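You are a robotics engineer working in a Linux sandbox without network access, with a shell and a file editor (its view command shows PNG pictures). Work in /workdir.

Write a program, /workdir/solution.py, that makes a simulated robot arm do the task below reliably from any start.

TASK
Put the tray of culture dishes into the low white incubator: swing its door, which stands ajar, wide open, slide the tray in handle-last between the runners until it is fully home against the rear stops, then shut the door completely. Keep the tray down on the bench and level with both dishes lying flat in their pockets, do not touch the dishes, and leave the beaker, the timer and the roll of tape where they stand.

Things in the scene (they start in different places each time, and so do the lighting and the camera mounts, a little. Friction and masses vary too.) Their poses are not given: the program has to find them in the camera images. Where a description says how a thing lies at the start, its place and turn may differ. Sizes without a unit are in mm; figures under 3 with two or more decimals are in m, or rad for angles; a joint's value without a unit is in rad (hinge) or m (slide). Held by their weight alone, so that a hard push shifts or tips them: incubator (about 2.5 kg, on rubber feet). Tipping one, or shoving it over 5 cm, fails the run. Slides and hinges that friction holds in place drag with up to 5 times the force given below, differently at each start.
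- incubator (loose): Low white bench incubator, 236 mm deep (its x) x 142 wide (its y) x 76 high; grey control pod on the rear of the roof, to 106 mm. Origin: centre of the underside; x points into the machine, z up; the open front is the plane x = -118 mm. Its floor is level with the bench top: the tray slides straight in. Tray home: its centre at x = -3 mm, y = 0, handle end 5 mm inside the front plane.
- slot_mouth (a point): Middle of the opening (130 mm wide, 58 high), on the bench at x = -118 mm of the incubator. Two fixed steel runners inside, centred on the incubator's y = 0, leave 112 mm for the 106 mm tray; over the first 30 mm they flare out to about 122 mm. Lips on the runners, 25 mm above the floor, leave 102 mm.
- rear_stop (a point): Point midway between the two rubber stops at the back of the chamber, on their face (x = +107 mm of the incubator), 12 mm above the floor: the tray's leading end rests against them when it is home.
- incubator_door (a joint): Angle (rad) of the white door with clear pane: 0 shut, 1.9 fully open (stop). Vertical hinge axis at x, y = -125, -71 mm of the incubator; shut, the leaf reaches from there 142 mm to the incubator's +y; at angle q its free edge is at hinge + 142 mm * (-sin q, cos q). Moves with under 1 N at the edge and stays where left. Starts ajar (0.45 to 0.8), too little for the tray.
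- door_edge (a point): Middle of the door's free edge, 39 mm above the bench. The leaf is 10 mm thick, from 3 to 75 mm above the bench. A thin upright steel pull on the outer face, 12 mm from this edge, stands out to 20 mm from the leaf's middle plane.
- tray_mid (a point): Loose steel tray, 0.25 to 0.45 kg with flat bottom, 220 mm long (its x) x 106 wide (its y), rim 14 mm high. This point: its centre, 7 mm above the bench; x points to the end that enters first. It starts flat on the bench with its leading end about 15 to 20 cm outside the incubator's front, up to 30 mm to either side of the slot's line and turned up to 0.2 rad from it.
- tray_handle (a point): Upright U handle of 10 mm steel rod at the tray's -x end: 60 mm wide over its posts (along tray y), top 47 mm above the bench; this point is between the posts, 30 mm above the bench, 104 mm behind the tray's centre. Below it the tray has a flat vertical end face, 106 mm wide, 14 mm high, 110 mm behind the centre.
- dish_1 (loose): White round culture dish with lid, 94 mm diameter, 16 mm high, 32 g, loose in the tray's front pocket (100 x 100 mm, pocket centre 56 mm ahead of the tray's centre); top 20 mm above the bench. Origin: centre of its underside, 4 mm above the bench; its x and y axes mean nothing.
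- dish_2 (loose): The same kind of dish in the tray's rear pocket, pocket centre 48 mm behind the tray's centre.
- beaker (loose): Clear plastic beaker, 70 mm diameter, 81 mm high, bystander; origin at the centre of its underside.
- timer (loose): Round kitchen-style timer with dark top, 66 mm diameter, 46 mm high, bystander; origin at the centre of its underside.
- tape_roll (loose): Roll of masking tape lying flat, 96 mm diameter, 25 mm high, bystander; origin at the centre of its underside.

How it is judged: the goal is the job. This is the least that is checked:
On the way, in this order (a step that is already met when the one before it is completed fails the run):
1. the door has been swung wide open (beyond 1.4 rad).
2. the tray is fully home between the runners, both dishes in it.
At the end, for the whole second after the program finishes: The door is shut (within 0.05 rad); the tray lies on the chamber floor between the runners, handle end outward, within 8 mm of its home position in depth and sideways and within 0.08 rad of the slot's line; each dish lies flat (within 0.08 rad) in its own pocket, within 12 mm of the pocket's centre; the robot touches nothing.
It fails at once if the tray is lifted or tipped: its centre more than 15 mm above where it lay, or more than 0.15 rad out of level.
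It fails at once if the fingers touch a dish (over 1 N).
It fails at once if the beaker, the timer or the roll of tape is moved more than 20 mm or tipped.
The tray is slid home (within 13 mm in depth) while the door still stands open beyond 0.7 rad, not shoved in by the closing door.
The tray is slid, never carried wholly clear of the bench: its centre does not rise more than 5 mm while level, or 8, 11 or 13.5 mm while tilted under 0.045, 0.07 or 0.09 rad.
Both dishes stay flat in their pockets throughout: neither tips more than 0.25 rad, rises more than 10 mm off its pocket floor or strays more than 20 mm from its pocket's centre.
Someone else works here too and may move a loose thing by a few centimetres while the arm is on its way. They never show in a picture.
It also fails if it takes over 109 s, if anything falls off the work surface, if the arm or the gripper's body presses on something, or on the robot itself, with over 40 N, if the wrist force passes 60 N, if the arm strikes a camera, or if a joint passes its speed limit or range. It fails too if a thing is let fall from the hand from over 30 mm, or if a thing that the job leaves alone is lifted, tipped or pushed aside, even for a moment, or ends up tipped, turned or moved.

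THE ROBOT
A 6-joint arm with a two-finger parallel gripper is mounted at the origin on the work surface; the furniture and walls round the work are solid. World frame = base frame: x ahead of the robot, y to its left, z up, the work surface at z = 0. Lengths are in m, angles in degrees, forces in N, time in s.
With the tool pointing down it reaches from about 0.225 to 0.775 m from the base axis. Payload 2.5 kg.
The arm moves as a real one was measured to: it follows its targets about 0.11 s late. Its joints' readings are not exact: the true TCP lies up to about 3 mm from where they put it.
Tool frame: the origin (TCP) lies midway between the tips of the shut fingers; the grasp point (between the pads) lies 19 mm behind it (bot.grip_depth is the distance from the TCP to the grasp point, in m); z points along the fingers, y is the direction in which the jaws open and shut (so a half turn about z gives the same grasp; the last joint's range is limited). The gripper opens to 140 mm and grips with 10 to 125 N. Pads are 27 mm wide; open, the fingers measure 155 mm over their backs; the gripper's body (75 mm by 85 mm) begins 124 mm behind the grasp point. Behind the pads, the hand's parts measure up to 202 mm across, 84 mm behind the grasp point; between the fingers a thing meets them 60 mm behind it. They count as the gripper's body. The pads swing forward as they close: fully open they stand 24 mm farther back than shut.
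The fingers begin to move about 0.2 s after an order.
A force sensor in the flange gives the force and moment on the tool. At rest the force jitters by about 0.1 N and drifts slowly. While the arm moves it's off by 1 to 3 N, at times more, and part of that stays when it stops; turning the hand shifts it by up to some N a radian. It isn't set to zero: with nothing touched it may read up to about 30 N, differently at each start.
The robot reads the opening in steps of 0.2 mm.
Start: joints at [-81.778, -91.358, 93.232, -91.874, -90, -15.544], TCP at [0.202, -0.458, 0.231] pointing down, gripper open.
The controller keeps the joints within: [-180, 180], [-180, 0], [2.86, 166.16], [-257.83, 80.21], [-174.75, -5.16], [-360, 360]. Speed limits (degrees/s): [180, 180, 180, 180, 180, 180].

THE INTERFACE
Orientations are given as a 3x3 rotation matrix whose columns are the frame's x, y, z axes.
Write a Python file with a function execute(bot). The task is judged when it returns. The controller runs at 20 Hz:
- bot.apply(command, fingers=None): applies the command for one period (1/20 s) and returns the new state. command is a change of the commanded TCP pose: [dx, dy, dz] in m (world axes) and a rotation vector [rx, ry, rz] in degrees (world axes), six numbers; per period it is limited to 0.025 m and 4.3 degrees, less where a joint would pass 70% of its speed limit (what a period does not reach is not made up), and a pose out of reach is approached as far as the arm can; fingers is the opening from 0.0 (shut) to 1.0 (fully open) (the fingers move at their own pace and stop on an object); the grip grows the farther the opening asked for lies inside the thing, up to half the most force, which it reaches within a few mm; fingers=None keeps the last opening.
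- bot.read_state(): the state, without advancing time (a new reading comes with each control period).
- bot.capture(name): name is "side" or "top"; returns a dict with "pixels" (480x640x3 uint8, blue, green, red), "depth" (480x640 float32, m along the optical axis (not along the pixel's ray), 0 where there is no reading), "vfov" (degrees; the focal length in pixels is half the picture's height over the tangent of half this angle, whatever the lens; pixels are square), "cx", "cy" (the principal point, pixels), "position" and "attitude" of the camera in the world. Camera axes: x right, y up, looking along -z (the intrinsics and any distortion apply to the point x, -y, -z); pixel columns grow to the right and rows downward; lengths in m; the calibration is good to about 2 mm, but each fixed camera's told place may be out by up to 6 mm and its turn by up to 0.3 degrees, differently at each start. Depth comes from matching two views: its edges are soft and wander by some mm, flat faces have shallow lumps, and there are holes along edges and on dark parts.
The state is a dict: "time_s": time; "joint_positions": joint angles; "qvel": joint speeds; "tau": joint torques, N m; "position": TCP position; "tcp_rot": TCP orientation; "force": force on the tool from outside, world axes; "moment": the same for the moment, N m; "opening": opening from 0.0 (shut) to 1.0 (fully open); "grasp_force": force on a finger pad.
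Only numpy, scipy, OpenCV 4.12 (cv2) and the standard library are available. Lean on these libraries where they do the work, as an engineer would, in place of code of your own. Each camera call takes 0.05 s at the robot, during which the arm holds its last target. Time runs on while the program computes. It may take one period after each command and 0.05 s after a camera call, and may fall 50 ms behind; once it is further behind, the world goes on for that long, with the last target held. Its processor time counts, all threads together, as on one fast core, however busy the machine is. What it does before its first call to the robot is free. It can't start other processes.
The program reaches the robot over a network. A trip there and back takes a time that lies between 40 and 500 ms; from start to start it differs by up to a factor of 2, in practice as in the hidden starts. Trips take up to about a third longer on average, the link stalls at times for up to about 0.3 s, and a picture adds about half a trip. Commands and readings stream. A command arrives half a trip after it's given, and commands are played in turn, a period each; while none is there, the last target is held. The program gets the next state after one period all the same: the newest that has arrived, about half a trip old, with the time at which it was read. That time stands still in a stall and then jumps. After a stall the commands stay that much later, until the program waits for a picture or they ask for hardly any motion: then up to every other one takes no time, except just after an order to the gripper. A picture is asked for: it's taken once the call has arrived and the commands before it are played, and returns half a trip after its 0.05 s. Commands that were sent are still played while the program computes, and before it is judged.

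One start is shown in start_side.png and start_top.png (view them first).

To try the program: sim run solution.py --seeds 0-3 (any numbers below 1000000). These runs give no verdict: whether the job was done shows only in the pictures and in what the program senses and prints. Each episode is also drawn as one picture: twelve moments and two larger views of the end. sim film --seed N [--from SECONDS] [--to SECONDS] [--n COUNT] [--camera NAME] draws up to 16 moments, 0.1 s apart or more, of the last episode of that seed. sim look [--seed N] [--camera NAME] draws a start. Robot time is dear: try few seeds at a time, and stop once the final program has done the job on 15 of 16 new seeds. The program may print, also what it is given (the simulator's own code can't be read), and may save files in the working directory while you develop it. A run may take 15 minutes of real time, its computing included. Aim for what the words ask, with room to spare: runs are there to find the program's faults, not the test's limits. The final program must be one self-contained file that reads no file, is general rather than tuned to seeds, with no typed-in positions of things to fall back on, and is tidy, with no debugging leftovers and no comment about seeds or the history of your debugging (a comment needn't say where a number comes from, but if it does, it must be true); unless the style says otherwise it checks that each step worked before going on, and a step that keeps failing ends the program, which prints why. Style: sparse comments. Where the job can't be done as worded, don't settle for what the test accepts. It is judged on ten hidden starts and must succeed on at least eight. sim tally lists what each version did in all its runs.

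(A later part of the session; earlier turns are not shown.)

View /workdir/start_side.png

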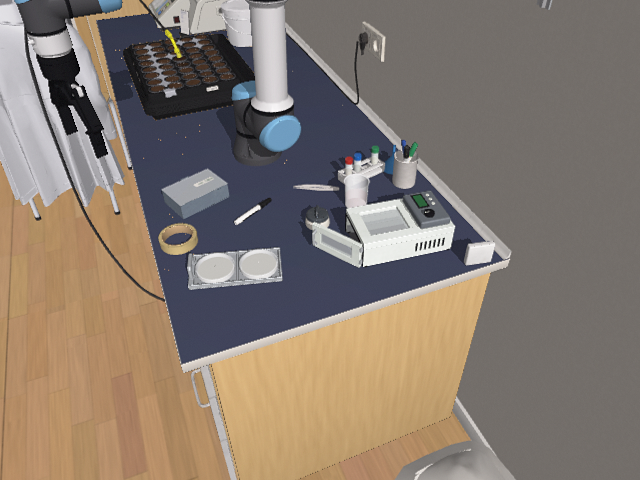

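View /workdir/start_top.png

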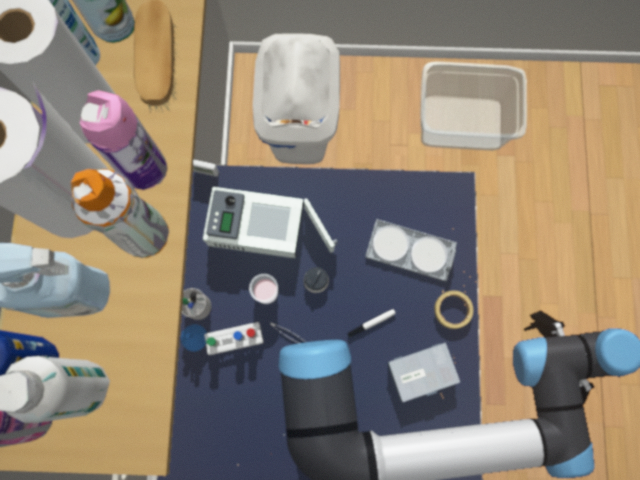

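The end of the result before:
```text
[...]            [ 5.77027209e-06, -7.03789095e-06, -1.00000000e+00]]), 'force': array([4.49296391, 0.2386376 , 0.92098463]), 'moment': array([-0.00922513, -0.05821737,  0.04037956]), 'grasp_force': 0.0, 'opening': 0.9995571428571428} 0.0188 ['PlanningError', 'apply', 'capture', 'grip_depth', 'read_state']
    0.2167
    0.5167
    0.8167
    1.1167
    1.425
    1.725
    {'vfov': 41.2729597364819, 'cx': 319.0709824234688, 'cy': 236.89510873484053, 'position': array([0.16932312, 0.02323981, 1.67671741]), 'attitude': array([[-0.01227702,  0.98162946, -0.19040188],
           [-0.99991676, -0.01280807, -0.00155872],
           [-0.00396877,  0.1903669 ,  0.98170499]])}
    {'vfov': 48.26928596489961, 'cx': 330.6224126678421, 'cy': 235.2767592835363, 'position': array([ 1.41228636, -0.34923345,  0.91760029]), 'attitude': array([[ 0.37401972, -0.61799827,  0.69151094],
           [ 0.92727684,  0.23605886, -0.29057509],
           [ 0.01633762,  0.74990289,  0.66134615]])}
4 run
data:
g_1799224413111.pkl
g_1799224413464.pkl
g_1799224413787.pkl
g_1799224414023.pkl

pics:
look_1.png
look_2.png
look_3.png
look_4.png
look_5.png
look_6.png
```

```bash
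cd /workdir; python3 -c "
import cv2,numpy as np
im=[cv2.imread('pics/look_%d.png'%i) for i in range(1,7)]
print(im[0].shape)
im=[cv2.resize(i[130:420,150:510],None,fx=1.8,fy=1.8,interpolation=cv2.INTER_CUBIC) for i in im]
cv2.imwrite('pics/m.png',np.vstack([np.hstack(im[:3]),np.hstack(im[3:])]))
"
```

View /workdir/pics/m.png

```text
(480, 640, 3)
```

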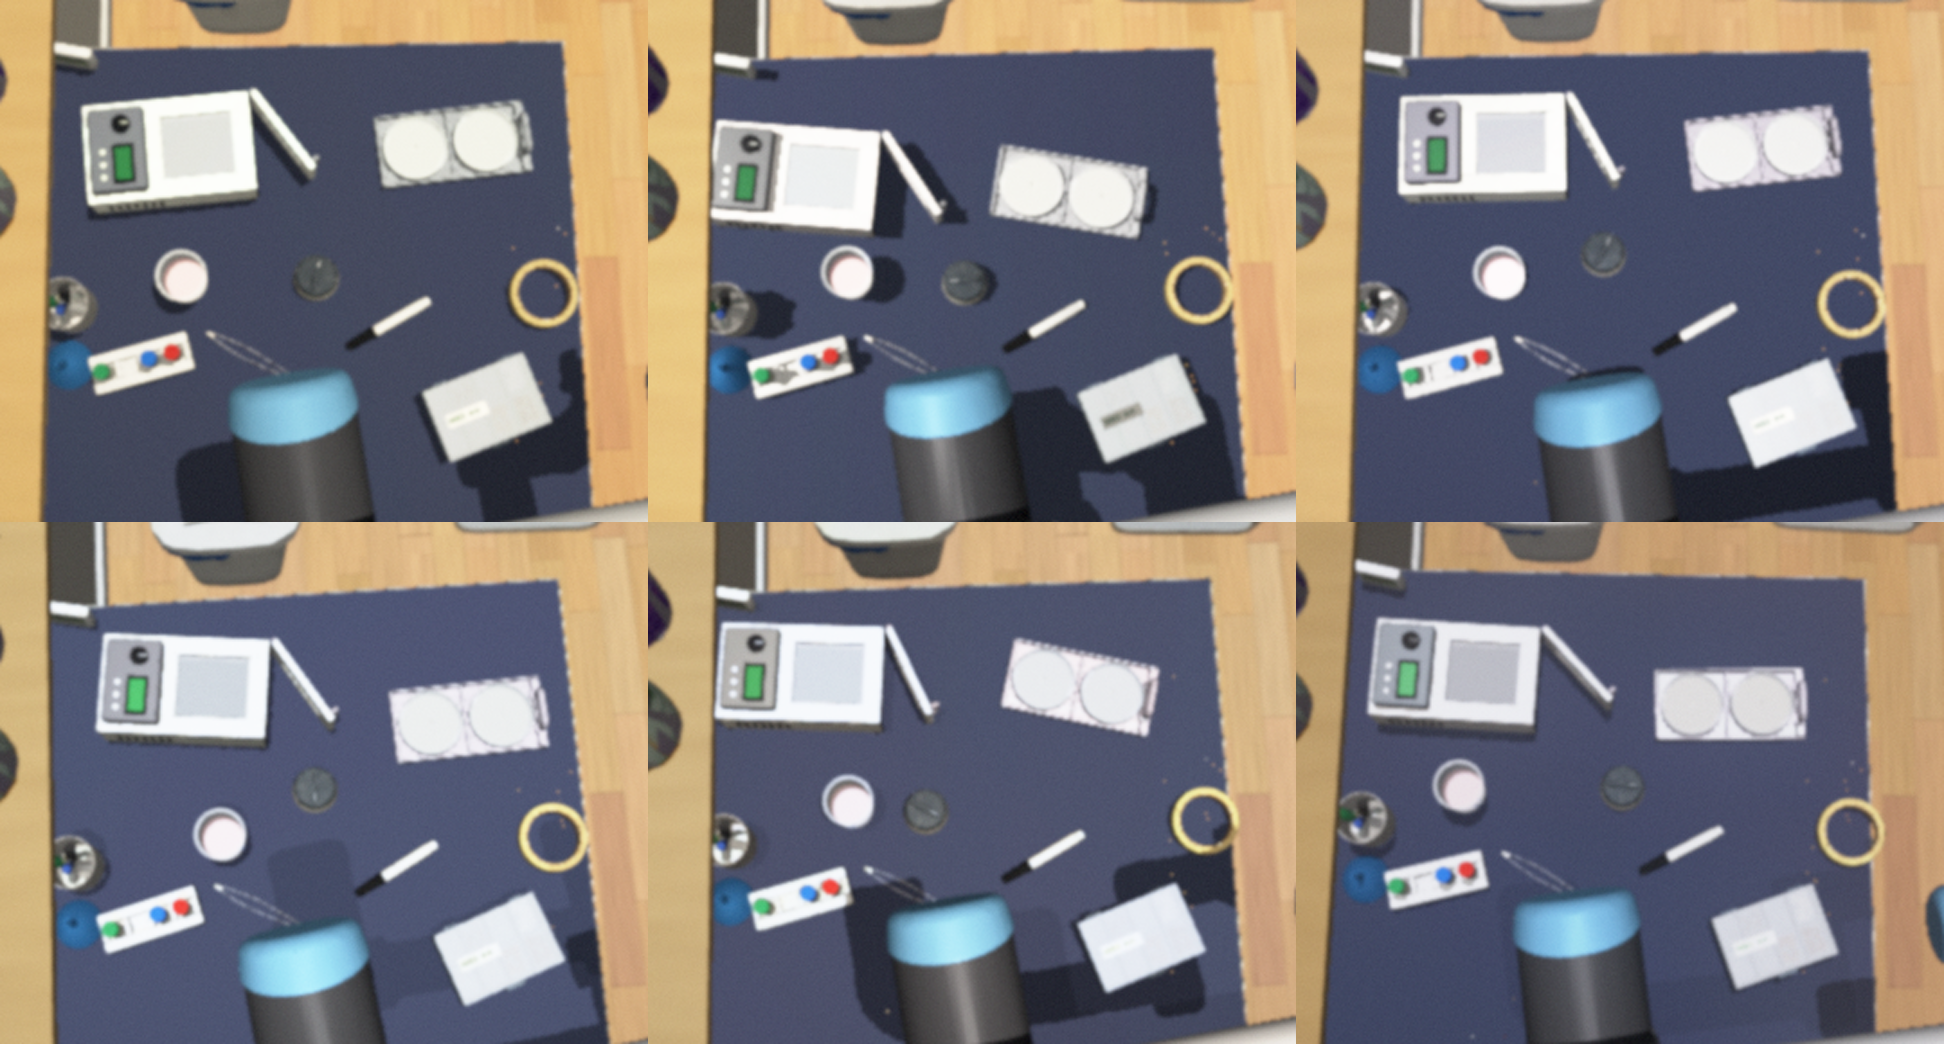

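```bash
cd /workdir; cat > viz.py <<'E'
import numpy as np, cv2, pickle, glob
def cloud(c):
    h,w=c['depth'].shape; f=h/2/np.tan(np.radians(c['vfov'])/2)
    v,u=np.mgrid[:h,:w]; d=c['depth']
    P=np.stack([(u-c['cx'])/f*d,-(v-c['cy'])/f*d,-d],-1)
    return P@c['attitude'].T+c['position']
def proj(c,P):
    f=240/np.tan(np.radians(c['vfov'])/2)
    Q=(P-c['position'])@c['attitude']
    return np.stack([c['cx']+f*Q[...,0]/-Q[...,2],c['cy']-f*Q[...,1]/-Q[...,2]],-1)
def hcol(c,lo=-0.01,hi=0.11):
    z=cloud(c)[...,2]
    im=cv2.applyColorMap(np.clip((z-lo)/(hi-lo)*255,0,255).astype(np.uint8),cv2.COLORMAP_TURBO); im[c['depth']==0]=0
    return im
if __name__=='__main__':
    g=pickle.load(open(sorted(glob.glob('data/g_*'))[0],'rb'))
    rows=[]
    for n,sl in(('top',np.s_[150:340,180:490]),('side',np.s_[150:340,170:480])):
        c=g[n][0]
        rows.append(np.hstack([cv2.resize(i[sl],None,fx=3,fy=3,interpolation=cv2.INTER_NEAREST) for i in(c['pixels'],hcol(c))]))
    cv2.imwrite('pics/m.png',np.vstack(rows))
    for fn in sorted(glob.glob('data/g_*')):
        g=pickle.load(open(fn,'rb'))
        for n in('top','side'):
            P=cloud(g[n][0]); P2=cloud(g[n][1]); ok=(g[n][0]['depth']>0)&(g[n][1]['depth']>0)
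            m=ok&(abs(P[...,2])<0.012)&(P[...,0]>.2)&(P[...,0]<.68)&(abs(P[...,1])<.3)
            A=np.c_[P[m][:,:2]-[.5,0],np.ones(m.sum())]; k=np.linalg.lstsq(A,P[m][:,2],rcond=None)[0]
            print(n,k,np.std(A@k-P[m][:,2]),np.std((P-P2)[m][:,2]))
E
python3 viz.py
```

View /workdir/pics/m.png

```text
top [0.00091266 0.00421976 0.00201175] 0.004838488660206503 0.006053843944065229
side [-0.00130432  0.00305301 -0.0019249 ] 0.00431069301550406 0.0033180080889167398
top [ 0.00128332 -0.00389479 -0.00306134] 0.005175290786527689 0.0062818453478311964
side [-0.00033908 -0.0047712  -0.00332759] 0.004544709478555459 0.0034373290222082277
top [-0.00046343 -0.0015107  -0.00245987] 0.0051585667561907435 0.006023329347259396
side [-0.0020906  -0.00330968 -0.00375943] 0.005172846423715687 0.0033376153591668416
top [-0.00344143  0.00116048  0.00246212] 0.004537258765483574 0.006042268333074194
side [-0.0055068   0.0020637   0.00436048] 0.0029848092461427574 0.003255309059584689
```

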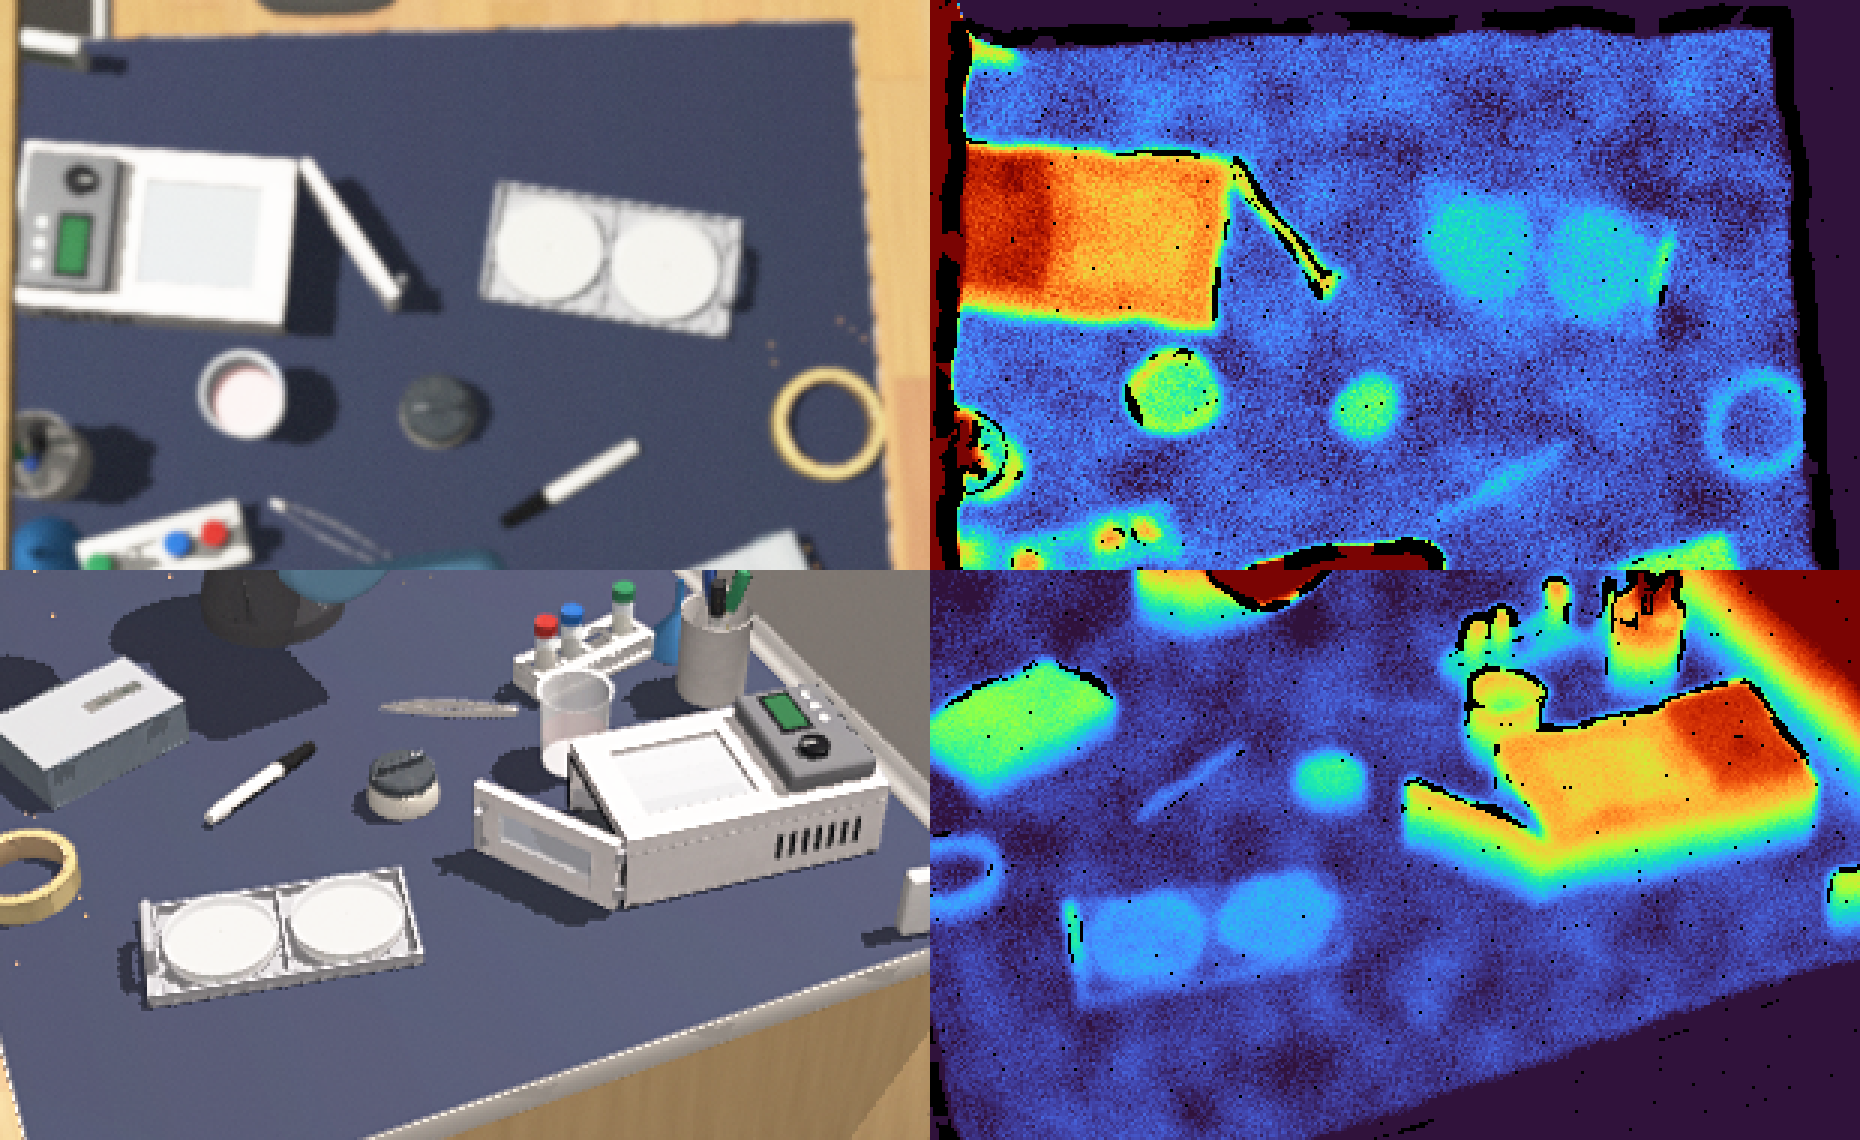

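```bash
cd /workdir; cat > v2.py <<'E'
from viz import *
rows=[]
for fn in sorted(glob.glob('data/g_*')):
    g=pickle.load(open(fn,'rb'))
    rows.append(np.hstack([cv2.resize(g['top'][0]['pixels'][170:290,190:470],None,fx=3.5,fy=3.5,interpolation=cv2.INTER_NEAREST),cv2.resize(g['side'][0]['pixels'][185:305,185:475],None,fx=3.5,fy=3.5,interpolation=cv2.INTER_NEAREST)]))
    P=cloud(g['top'][0]); print('shelf',P[250,170],P[250,180],P[450,150], 'bench',P[180,470],g['top'][0]['pixels'][300,330],g['side'][0]['pixels'][300,300])
cv2.imwrite('pics/m.png',np.vstack(rows))
E
python3 v2.py
```

View /workdir/pics/m.png

```text
shelf [0.31377913 0.22641356 0.84144757] [0.3138752  0.21350665 0.83904539] [0.05762645 0.2460567  0.84169352] bench [ 0.86914893 -0.57563986 -0.75910404] [98 77 71] [123  94  92]
shelf [0.31577682 0.22268932 0.84354571] [0.31667117 0.21075885 0.8374707 ] [0.06110491 0.24122631 0.83707371] bench [0.16932312 0.02323981 1.67671741] [102  75  67] [106  84  81]
shelf [0.30794284 0.22132022 0.83573493] [0.44973104 0.38817492 0.00606851] [0.06007135 0.23863105 0.84037215] bench [ 0.83779301 -0.57607624 -0.75995342] [95 75 68] [103  83  83]
shelf [0.31816665 0.2305072  0.85913127] [0.32120106 0.22137079 0.84279496] [0.07281838 0.24811141 0.84108347] bench [ 0.67281354 -0.37220476 -0.00858746] [88 86 80] [107  85  80]
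```

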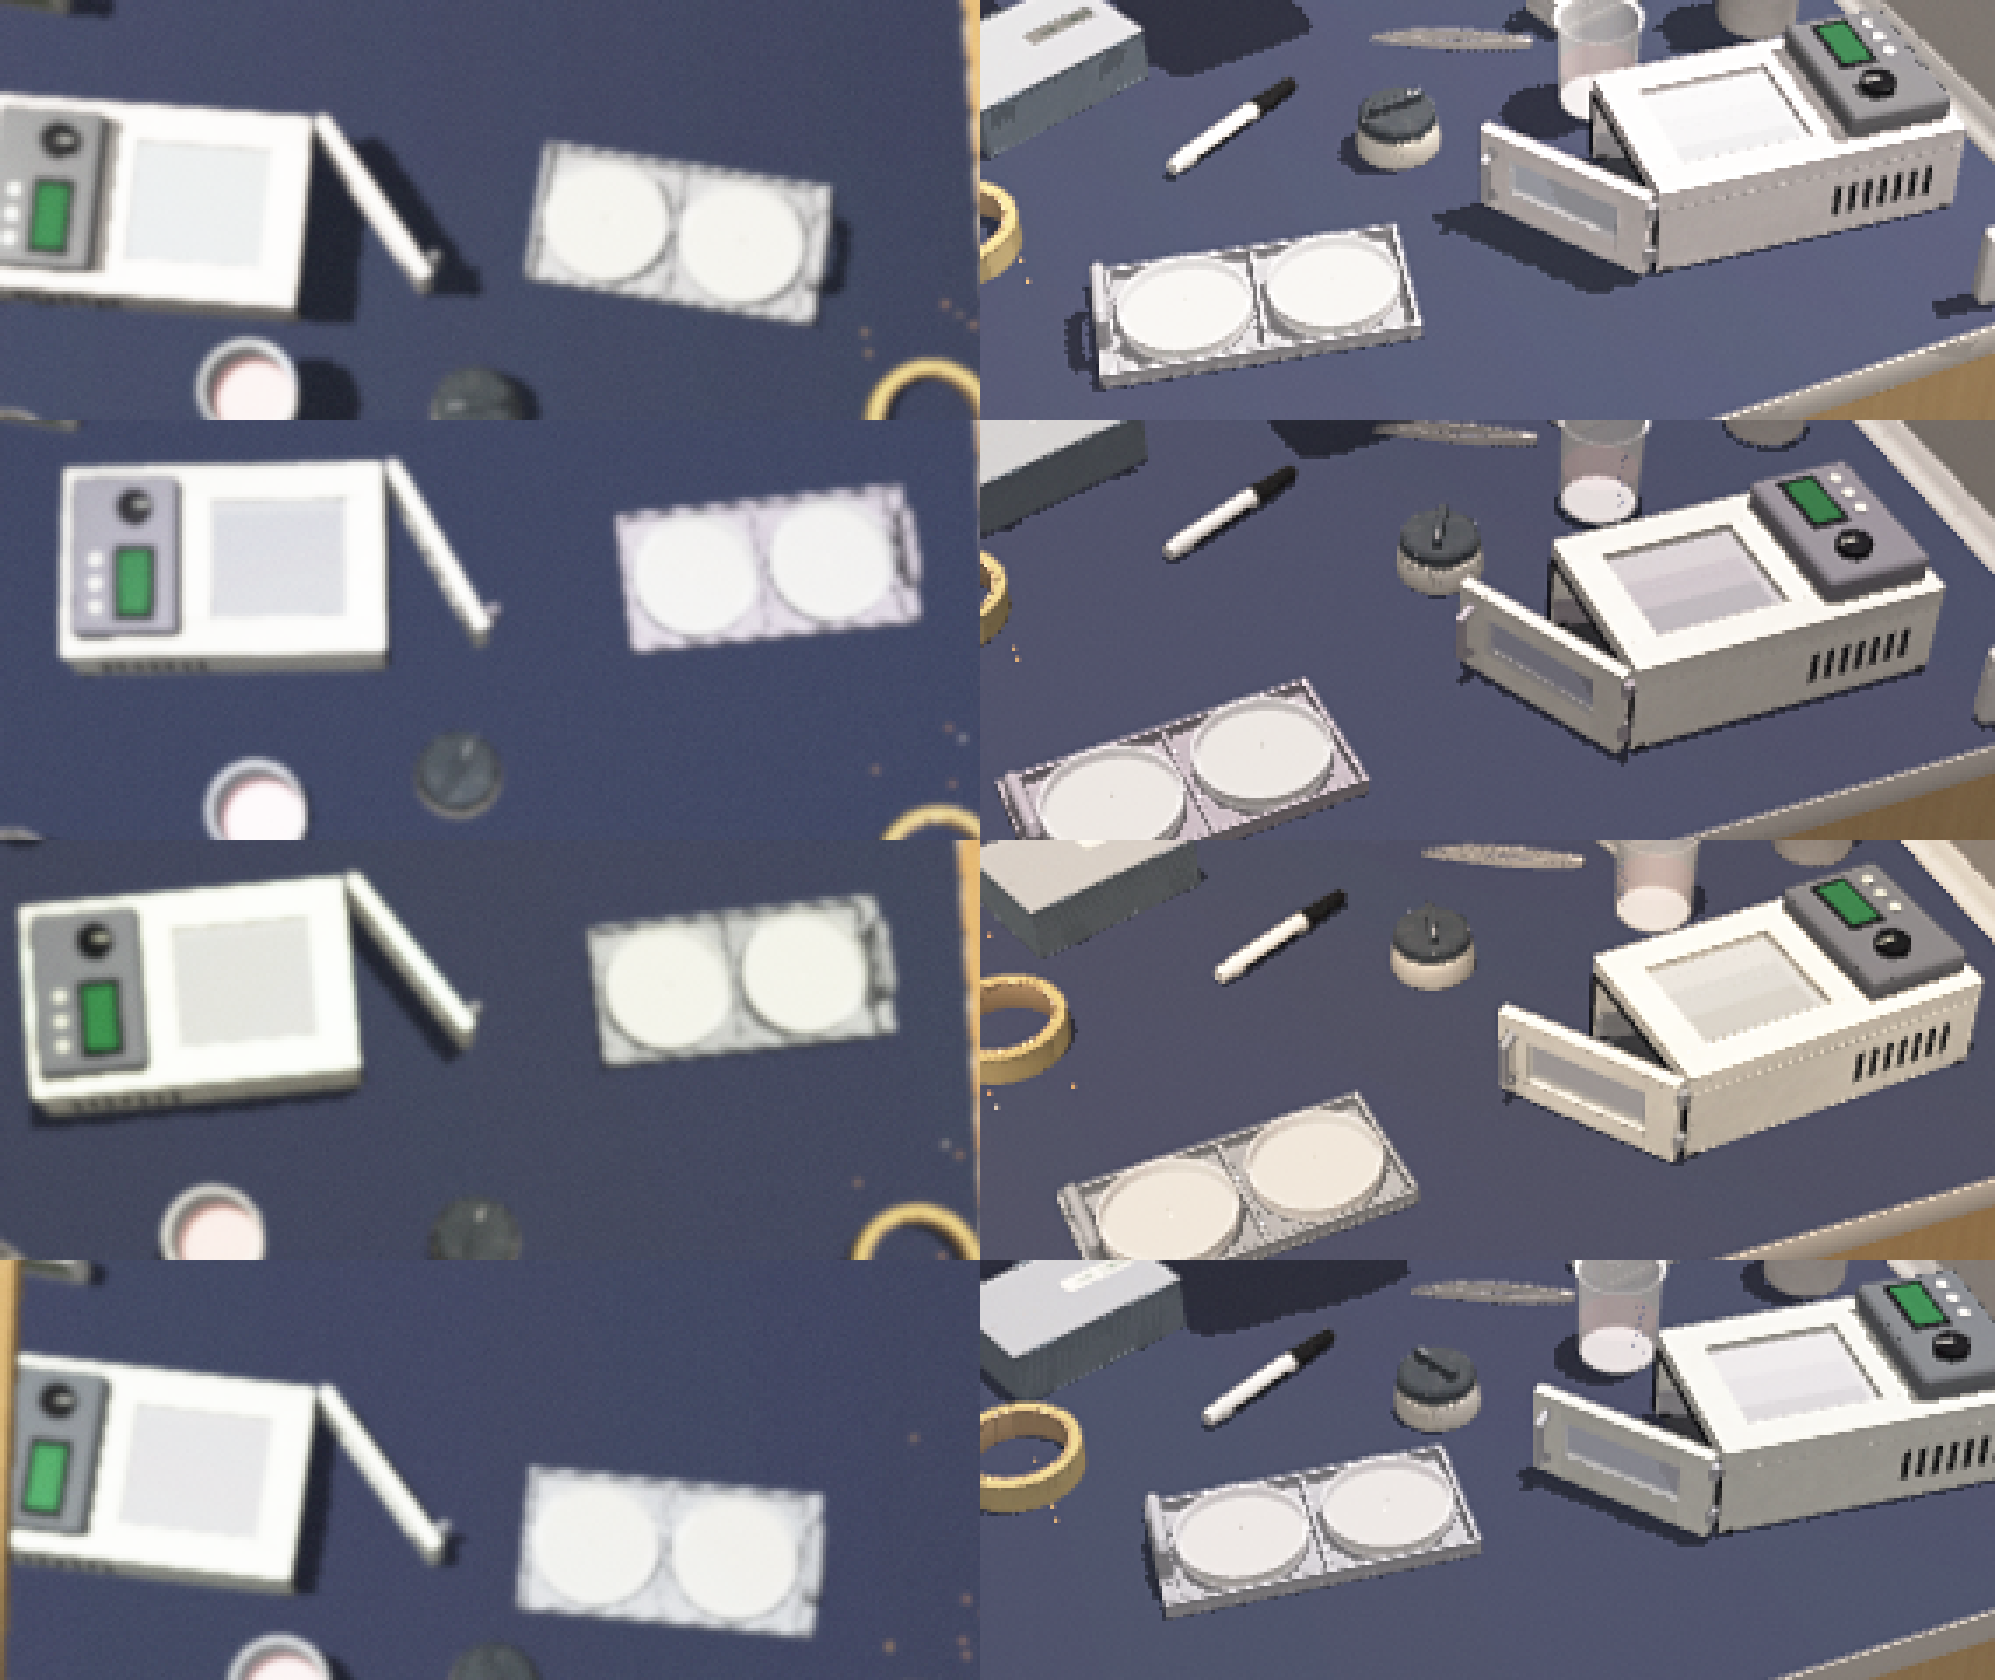

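```bash
cd /workdir; cat > solution.py <<'E'
"""Open the incubator, slide the tray of dishes home and shut the door.

Units are m, rad, N and s. A planar pose is (x, y, yaw) in the world frame.
"""
from collections import namedtuple

import cv2
import numpy as np
from scipy.ndimage import gaussian_filter1d, map_coordinates
from scipy.optimize import least_squares
from scipy.spatial.transform import Rotation

cv2.setNumThreads(1)

# Boxes are (x0, x1, y0, y1, z0, z1) in the thing's own frame.
BODY = (-0.118, 0.118, -0.071, 0.071, 0.0, 0.076)
POD = (0.038, 0.112, -0.055, 0.055, 0.076, 0.106)
LEAF = (-0.005, 0.005, 0.0, 0.142, 0.003, 0.075)
TRAY = (-0.110, 0.110, -0.053, 0.053, 0.0, 0.014)
FRONT = BODY[0]
HINGE = (-0.125, -0.071)
HOME = -0.003
HANDLE = -0.104

CAMERAS = ("top", "side")
CELL = 0.005
GRID_ORIGIN = np.array([0.1, -0.7])
GRID_SHAPE = (160, 280)

Scene = namedtuple("Scene", "box door tray")


class Failure(Exception):
    pass


def wrap(angle):
    return (angle + np.pi) % (2 * np.pi) - np.pi


def turn(yaw):
    c, s = np.cos(yaw), np.sin(yaw)
    return np.array([[c, -s], [s, c]])


def to_world(pose, xy):
    return np.asarray(xy) @ turn(pose[2]).T + pose[:2]


def to_local(pose, xy):
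    return (np.asarray(xy) - pose[:2]) @ turn(pose[2])


def door_pose(box, angle):
    """Frame of the leaf: y runs from the hinge to the free edge, x out of the inner face."""
    return np.array([*to_world(box, HINGE), box[2] + angle])


# ---------------------------------------------------------------- vision

class View:
    """One picture. `fix` is a shift and a rotation vector that correct the camera's told pose."""

    def __init__(self, shot, fix):
        self.shot = shot
        depth = shot["depth"]
        self.focal = depth.shape[0] / 2 / np.tan(np.radians(shot["vfov"]) / 2)
        rows, cols = np.indices(depth.shape, dtype=np.float32)
        self.local = np.dstack([(cols - shot["cx"]) / self.focal * depth,
                                (shot["cy"] - rows) / self.focal * depth, -depth]).astype(np.float32)
        self.valid = depth > 0
        self.position, attitude = self.pose(fix)
        self.points = cv2.transform(self.local, np.c_[attitude, self.position])
        self.overhead = attitude[2, 2] > 0.9
        height = np.where(self.valid, self.points[..., 2], np.float32(-1))
        self.tallest_near = cv2.dilate(height, np.ones((7, 7), np.uint8))

        self.red = shot["pixels"][..., 2].astype(np.float32)
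        warmth = self.red / (shot["pixels"][..., 0] + np.float32(1))
        level = np.abs(height) < 0.015
        self.bench_red = np.median(self.red[level][::7])
        neutral = (warmth > 1.12 * np.median(warmth[level][::7])) & (self.red > self.bench_red)
        self.pale = neutral | (self.red > 1.7 * self.bench_red)
        self.bench = level & ~self.pale

    def pose(self, fix):
        return self.shot["position"] + fix[:3], cv2.Rodrigues(fix[3:])[0] @ self.shot["attitude"]

    def project(self, points, fix):
        position, attitude = self.pose(fix)
        p = (points - position) @ attitude
        return np.c_[self.shot["cx"] - self.focal * p[:, 0] / p[:, 2],
                     self.shot["cy"] + self.focal * p[:, 1] / p[:, 2]]

    def bench_samples(self):
        """Camera-frame points spread over the bare bench."""
        bare = cv2.erode(self.bench.astype(np.uint8), np.ones((9, 9), np.uint8)) > 0
        return cv2.blur(self.local, (7, 7))[::9, ::9][bare[::9, ::9]].astype(float)


def evidence(views):
    """Plan-view map with the channels: low, roof-high, pod-high, pale and low, bare bench."""
    grid = np.zeros((*GRID_SHAPE, 5), np.float32)
    for view in views:
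        z = view.points[..., 2]
        keep = view.valid & (z > -0.02) & (z < 0.118)
        cell = np.rint((view.points[keep][:, :2] - GRID_ORIGIN) / CELL).astype(int)
        inside = ((cell >= 0) & (cell < GRID_SHAPE)).all(axis=1)
        index = np.ravel_multi_index(cell[inside].T, GRID_SHAPE)
        z, pale = z[keep][inside], view.pale[keep][inside]
        low = z < 0.032
        count = np.maximum(np.bincount(index, minlength=np.prod(GRID_SHAPE)), 1)
        for k, vote in enumerate([low, (z > 0.05) & (z < 0.088), z >= 0.088, low & pale, low & ~pale]):
            grid[..., k] += (np.bincount(index, vote, len(count)) / count).reshape(GRID_SHAPE)
    return grid / len(views)


def grown(box, margin):
    return box[0] - margin, box[1] + margin, box[2] - margin, box[3] + margin


BOX_PATTERN = [(grown(BODY, 0.02), (0.5, -0.5, -0.5)), (BODY, (-1, 1, 0)), (POD, (-1, 0, 1))]
TRAY_PATTERN = [(grown(TRAY, 0.015), (-0.5, 0.5)), (TRAY, (1, -1))]


def match(grid, pattern, yaws, near=None):
    """Best pose of a pattern of weighted rectangles, and its score (1 is a perfect match)."""
    half, origin = 32, GRID_ORIGIN
    grid = np.pad(grid, ((half, half), (half, half), (0, 0)))
    if near is not None:
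        centre = np.rint((near[:2] - origin) / CELL).astype(int)
        lo = np.maximum(centre - 18, 0)
        grid = grid[lo[0]:centre[0] + 19 + 2 * half, lo[1]:centre[1] + 19 + 2 * half]
        origin = origin + lo * CELL
    offsets = np.moveaxis(np.mgrid[-half:half + 1, -half:half + 1], 0, -1) * CELL
    best = (-np.inf, None)
    for yaw in yaws:
        x, y = np.moveaxis(offsets @ turn(yaw), -1, 0)
        template = np.zeros((*x.shape, grid.shape[2]), np.float32)
        for box, weights in pattern:
            template[(x > box[0]) & (x < box[1]) & (y > box[2]) & (y < box[3])] = weights
        _, score, _, (col, row) = cv2.minMaxLoc(cv2.matchTemplate(grid, template, cv2.TM_CCORR))
        score /= template.max(axis=2).sum()
        if score > best[0]:
            best = (score, np.array([*(origin + np.array([row, col]) * CELL), yaw]))
    return best


def rough_door(grid, box):
    """Door angle from the heights round the hinge; a door that stands out nowhere is shut."""
    standing = cv2.dilate(1 - grid[..., 0], np.ones((2, 2))) * cv2.dilate(grid[..., 1], np.ones((2, 2)))
    angles = np.arange(0.16, 2.0, 0.02)
    line = np.c_[np.zeros(16), np.linspace(0.065, 0.14, 16)]
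    cells = np.array([to_world(door_pose(box, a), line) - GRID_ORIGIN for a in angles]) / CELL + 0.5
    score = map_coordinates(standing, np.moveaxis(cells, -1, 0), order=1).mean(axis=1)
    score = gaussian_filter1d(score, 1.5)
    return angles[score.argmax()] if score.max() > 0.15 else 0.0


def outline(box, eye, overhead, skip):
    """Samples (point, direction, a point inside) along the box's outline as seen from `eye`.

    From overhead the walls are mere slivers, so the rim of the top face serves as the outline.
    Faces are numbered like the box's bounds; the edges of the face `skip` are left out.
    """
    bounds = np.reshape(box, (3, 2))
    facing = [eye[f // 2] > box[f] if f % 2 else eye[f // 2] < box[f] for f in range(6)]
    centre = bounds.mean(axis=1)
    if overhead:
        facing, centre[2] = [False] * 5 + [True], box[5]
    samples = []
    for f in range(6):
        for g in range(f // 2 * 2 + 2, 6):
            if facing[f] == facing[g] or skip in (f, g):
                continue
            axis = 3 - f // 2 - g // 2
            for along in np.arange(bounds[axis, 0] + 0.006, bounds[axis, 1] - 0.005, 0.007):
                point, inner = np.empty(3), centre.copy()
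                point[[f // 2, g // 2, axis]] = box[f], box[g], along
                inner[axis] = along
                samples.append((point, point + 0.01 * np.eye(3)[axis], inner))
    return np.array(samples)


def placed(pose, points):
    return np.c_[to_world(pose, points[:, :2]), points[:, 2]]


def find_edges(view, fix, pose, samples, reach):
    """Look up to `reach` pixels across the outline for a step from pale inside to dark outside."""
    point, ahead, inner = (view.project(placed(pose, samples[:, k]), fix) for k in range(3))
    tangent = (ahead - point) / np.linalg.norm(ahead - point, axis=1, keepdims=True)
    normal = tangent[:, ::-1] * [1, -1]
    normal *= np.sign(((point - inner) * normal).sum(axis=1, keepdims=True))
    steps = np.arange(-reach - 2, reach + 2.1, 0.5)
    across = point[:, None] + steps[:, None] * normal[:, None]

    def read(image, where, order):
        return map_coordinates(image, [where[..., 1], where[..., 0]], order=order, mode="nearest")

    profile = np.mean([read(view.red, across + t * tangent[:, None], 1) for t in (-1, 0, 1)], axis=0)
    slope = -2 * gaussian_filter1d(profile, 1.2, axis=1, order=1)
    pale = read(view.pale, across, 0)
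    before, peak, after = slope[:, 3:-5], slope[:, 4:-4], slope[:, 5:-3]
    good = (peak >= before) & (peak > after) & (peak > 0.15 * view.bench_red) & pale[:, 1:-7]
    if not view.overhead:
        good &= ~pale[:, 8:]
    merit = np.where(good, np.sqrt(np.abs(peak)) * np.exp(-0.5 * (steps[4:-4] / reach) ** 2), 0)
    found = good.any(axis=1) & (read(view.tallest_near, point, 0) < samples[:, 0, 2] + 0.04)
    pick = (np.flatnonzero(found), merit.argmax(axis=1)[found])
    a, b, c = before[pick], peak[pick], after[pick]
    offset = steps[4:-4][pick[1]] + 0.25 * (a - c) / (a - 2 * b + c)
    return samples[found, 0], point[found] + offset[:, None] * normal[found], normal[found]


class Vision:
    """Finds things roughly in a plan-view map, then fits their outlines in both pictures."""

    def __init__(self, bot):
        self.bot = bot
        self.fixes = np.zeros((len(CAMERAS), 6))
        self.scene = None

    def look(self, tray=True):
        for _ in range(3):
            shots = [self.bot.capture(name) for name in CAMERAS]
            try:
                self.scene = self.measure(shots, tray)
                return self.scene
            except Failure as error:
                reason = error
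        raise reason

    def measure(self, shots, with_tray):
        views = [View(shot, fix) for shot, fix in zip(shots, self.fixes)]
        grid = evidence(views)
        last = self.scene
        swing = np.arange(-0.4, 0.41, 0.04)
        if last is None:
            near = match(grid[..., :3], BOX_PATTERN, np.arange(-np.pi, np.pi, 0.17))[1]
        else:
            near = last.box
        score, box = match(grid[..., :3], BOX_PATTERN, near[2] + swing, near)
        if score < 0.25:
            raise Failure("cannot find the incubator")
        start = [*box, rough_door(grid, box)]
        if with_tray:
            near = last.tray if last else np.array([*to_world(box, (FRONT - 0.285, 0)), box[2]])
            score, tray = match(grid[..., 3:], TRAY_PATTERN, near[2] + swing, near)
            if score < 0.2:
                raise Failure("cannot find the tray")
            start += [*tray]
        x = self.fit(views, np.array(start), calibrate=last is None)
        return Scene(x[:3], x[3], x[4:7] if with_tray else last.tray)

    def fit(self, views, x, calibrate):
        """Refine the poses. Calibrating also makes the cameras agree with each other and the bench."""
        count = len(x)
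        parts = [("incubator", BODY, None), ("door", LEAF, 2), ("tray", TRAY, 0)][:2 + (count > 4)]
        if calibrate:
            x = np.r_[x, self.fixes.ravel()]
            benches = [view.bench_samples() for view in views]

        def unpack(x):
            poses = [x[:3], door_pose(x[:3], x[3]), x[4:7]]
            return poses, x[count:].reshape(-1, 6) if calibrate else self.fixes

        def misses(x):
            poses, fixes = unpack(x)
            return [((views[v].project(placed(poses[p], points), fixes[v]) - pixels) * normals).sum(axis=1)
                    for v, p, points, pixels, normals in edges]

        def residuals(x, scale):
            miss = np.concatenate(misses(x)) / scale
            terms = [miss / (1 + miss ** 2) ** 0.25, (x[:count] - anchor) / 0.05]
            if calibrate:
                for view, fix, bench in zip(views, unpack(x)[1], benches):
                    position, attitude = view.pose(fix)
                    terms += [(bench @ attitude[2] + position[2]) / 0.006, fix / np.repeat([0.003, 0.002], 3)]
            return np.concatenate(terms)

        anchor = x[:count].copy()
        outlines = [(v, p, outline(box, np.r_[to_local(pose, view.position[:2]), view.position[2]],
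                                   view.overhead, skip))
                    for v, view in enumerate(views)
                    for p, ((_, box, skip), pose) in enumerate(zip(parts, unpack(x)[0]))]
        for reach in (7, 5, 3, 2, 2) if calibrate else (4, 3, 2):
            poses, fixes = unpack(x)
            edges = [(v, p, *find_edges(views[v], fixes[v], poses[p], samples, reach))
                     for v, p, samples in outlines]
            x = least_squares(residuals, x, args=(reach / 4,), x_scale=0.01, max_nfev=8, ftol=1e-4).x

        for p, (name, _, _) in enumerate(parts):
            hits = sum((np.abs(m) < 1).sum() for m, edge in zip(misses(x), edges) if edge[1] == p)
            if hits < (8 if name == "door" else 30):
                raise Failure(f"the {name}'s outline does not match the pictures")
        self.fixes = unpack(x)[1]
        return x[:count]
E
cat > vtest.py <<'E'
import sys,time,pickle,glob,numpy as np,cv2
import solution as S
np.set_printoptions(precision=4,suppress=True,linewidth=160)
def draw(shots,vis,sc,tray=True,k=3):
    out=[]
    for shot,fix in zip(shots,vis.fixes):
        v=S.View(shot,fix)
        c=v.project(np.array([[*S.to_world(sc.box,(-0.22,0)),0.03]]),fix)[0].astype(int)
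        x0,y0=max(c[0]-160,0),max(c[1]-65,0)
        im=cv2.resize(shot['pixels'][y0:y0+130,x0:x0+320],None,fx=k,fy=k,interpolation=cv2.INTER_CUBIC)
        for box,skip,pose in[(S.BODY,None,sc.box),(S.LEAF,2,S.door_pose(sc.box,sc.door)),(S.TRAY,0,sc.tray)][:2+tray]:
            s=S.outline(box,np.r_[S.to_local(pose,v.position[:2]),v.position[2]],v.overhead,skip)
            pts,pix,n=S.find_edges(v,fix,pose,s,2)
            for p in v.project(S.placed(pose,s[:,0]),fix): cv2.circle(im,tuple(np.rint((p-[x0,y0]+.5)*k-.5).astype(int)),1,(0,0,255),-1)
            for p in pix: cv2.circle(im,tuple(np.rint((p-[x0,y0]+.5)*k-.5).astype(int)),1,(0,200,0),-1)
        out.append(im)
    return np.hstack(out)
if __name__=='__main__':
    rows=[]
    for fn in sorted(glob.glob('data/g_*')):
        g=pickle.load(open(fn,'rb')); vis=S.Vision(None)
        for i in range(3):
            shots=[g['top'][i],g['side'][i]]
            t=time.process_time(); sc=vis.scene=vis.measure(shots,True)
            print('%.2f'%(time.process_time()-t),sc.box,'%.3f'%sc.door,sc.tray,S.to_local(sc.box,sc.tray[:2]))
        print(vis.fixes*1000)
        rows.append(draw(shots,vis,sc))
    cv2.imwrite('pics/m.png',np.vstack(rows))
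E
OMP_NUM_THREADS=1 python3 vtest.py
```

View /workdir/pics/m.png

```text
0.43 [0.5128 0.253  1.4781] 0.652 [ 0.4925 -0.1446  1.3804] [-0.3978 -0.0166]
0.12 [0.5127 0.253  1.48  ] 0.650 [ 0.4924 -0.1446  1.3804] [-0.3978 -0.0159]
0.12 [0.5127 0.253  1.4798] 0.650 [ 0.4925 -0.1446  1.3805] [-0.3977 -0.016 ]
[[ 0.598   1.3022 -0.7815 -2.2595  2.2464  2.4684]
 [-0.5603 -1.2961  1.9125 -3.7896  2.9024 -1.7063]]
0.42 [0.5532 0.1992 1.5753] 0.497 [ 0.5543 -0.212   1.665 ] [-0.4112  0.0008]
0.13 [0.5532 0.1992 1.5749] 0.498 [ 0.5543 -0.212   1.665 ] [-0.4112  0.0006]
0.12 [0.5532 0.1992 1.5751] 0.497 [ 0.5543 -0.212   1.6647] [-0.4111  0.0007]
[[ 0.8181  3.1214  2.689  -0.0471  2.3524 -0.8169]
 [-0.771  -3.1286  3.3933  0.1364  0.9735  2.666 ]]
0.41 [0.5345 0.2107 1.6479] 0.567 [ 0.5462 -0.2013  1.6667] [-0.4116  0.0201]
0.12 [0.5345 0.2107 1.6479] 0.568 [ 0.5462 -0.2013  1.6666] [-0.4117  0.0201]
0.12 [0.5345 0.2107 1.648 ] 0.568 [ 0.5462 -0.2013  1.6666] [-0.4116  0.0201]
[[ 1.6039 -1.8423  2.7297 -2.3169  1.3456 -0.9386]
 [-1.5679  1.8446  5.5201 -0.9149 -0.3327  0.1675]]
0.41 [0.5202 0.265  1.4632] 0.723 [ 0.4683 -0.1225  1.4697] [-0.3908  0.01  ]
0.12 [0.5203 0.265  1.4617] 0.724 [ 0.4683 -0.1225  1.4697] [-0.3908  0.0095]
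0.12 [0.5203 0.2649 1.4618] 0.723 [ 0.4683 -0.1225  1.4697] [-0.3908  0.0096]
[[-0.4338  1.7899 -2.3872 -1.4021 -0.0505  2.0706]
 [ 0.458  -1.7987 -1.1472 -2.0722 -2.2203 -1.2155]]
```

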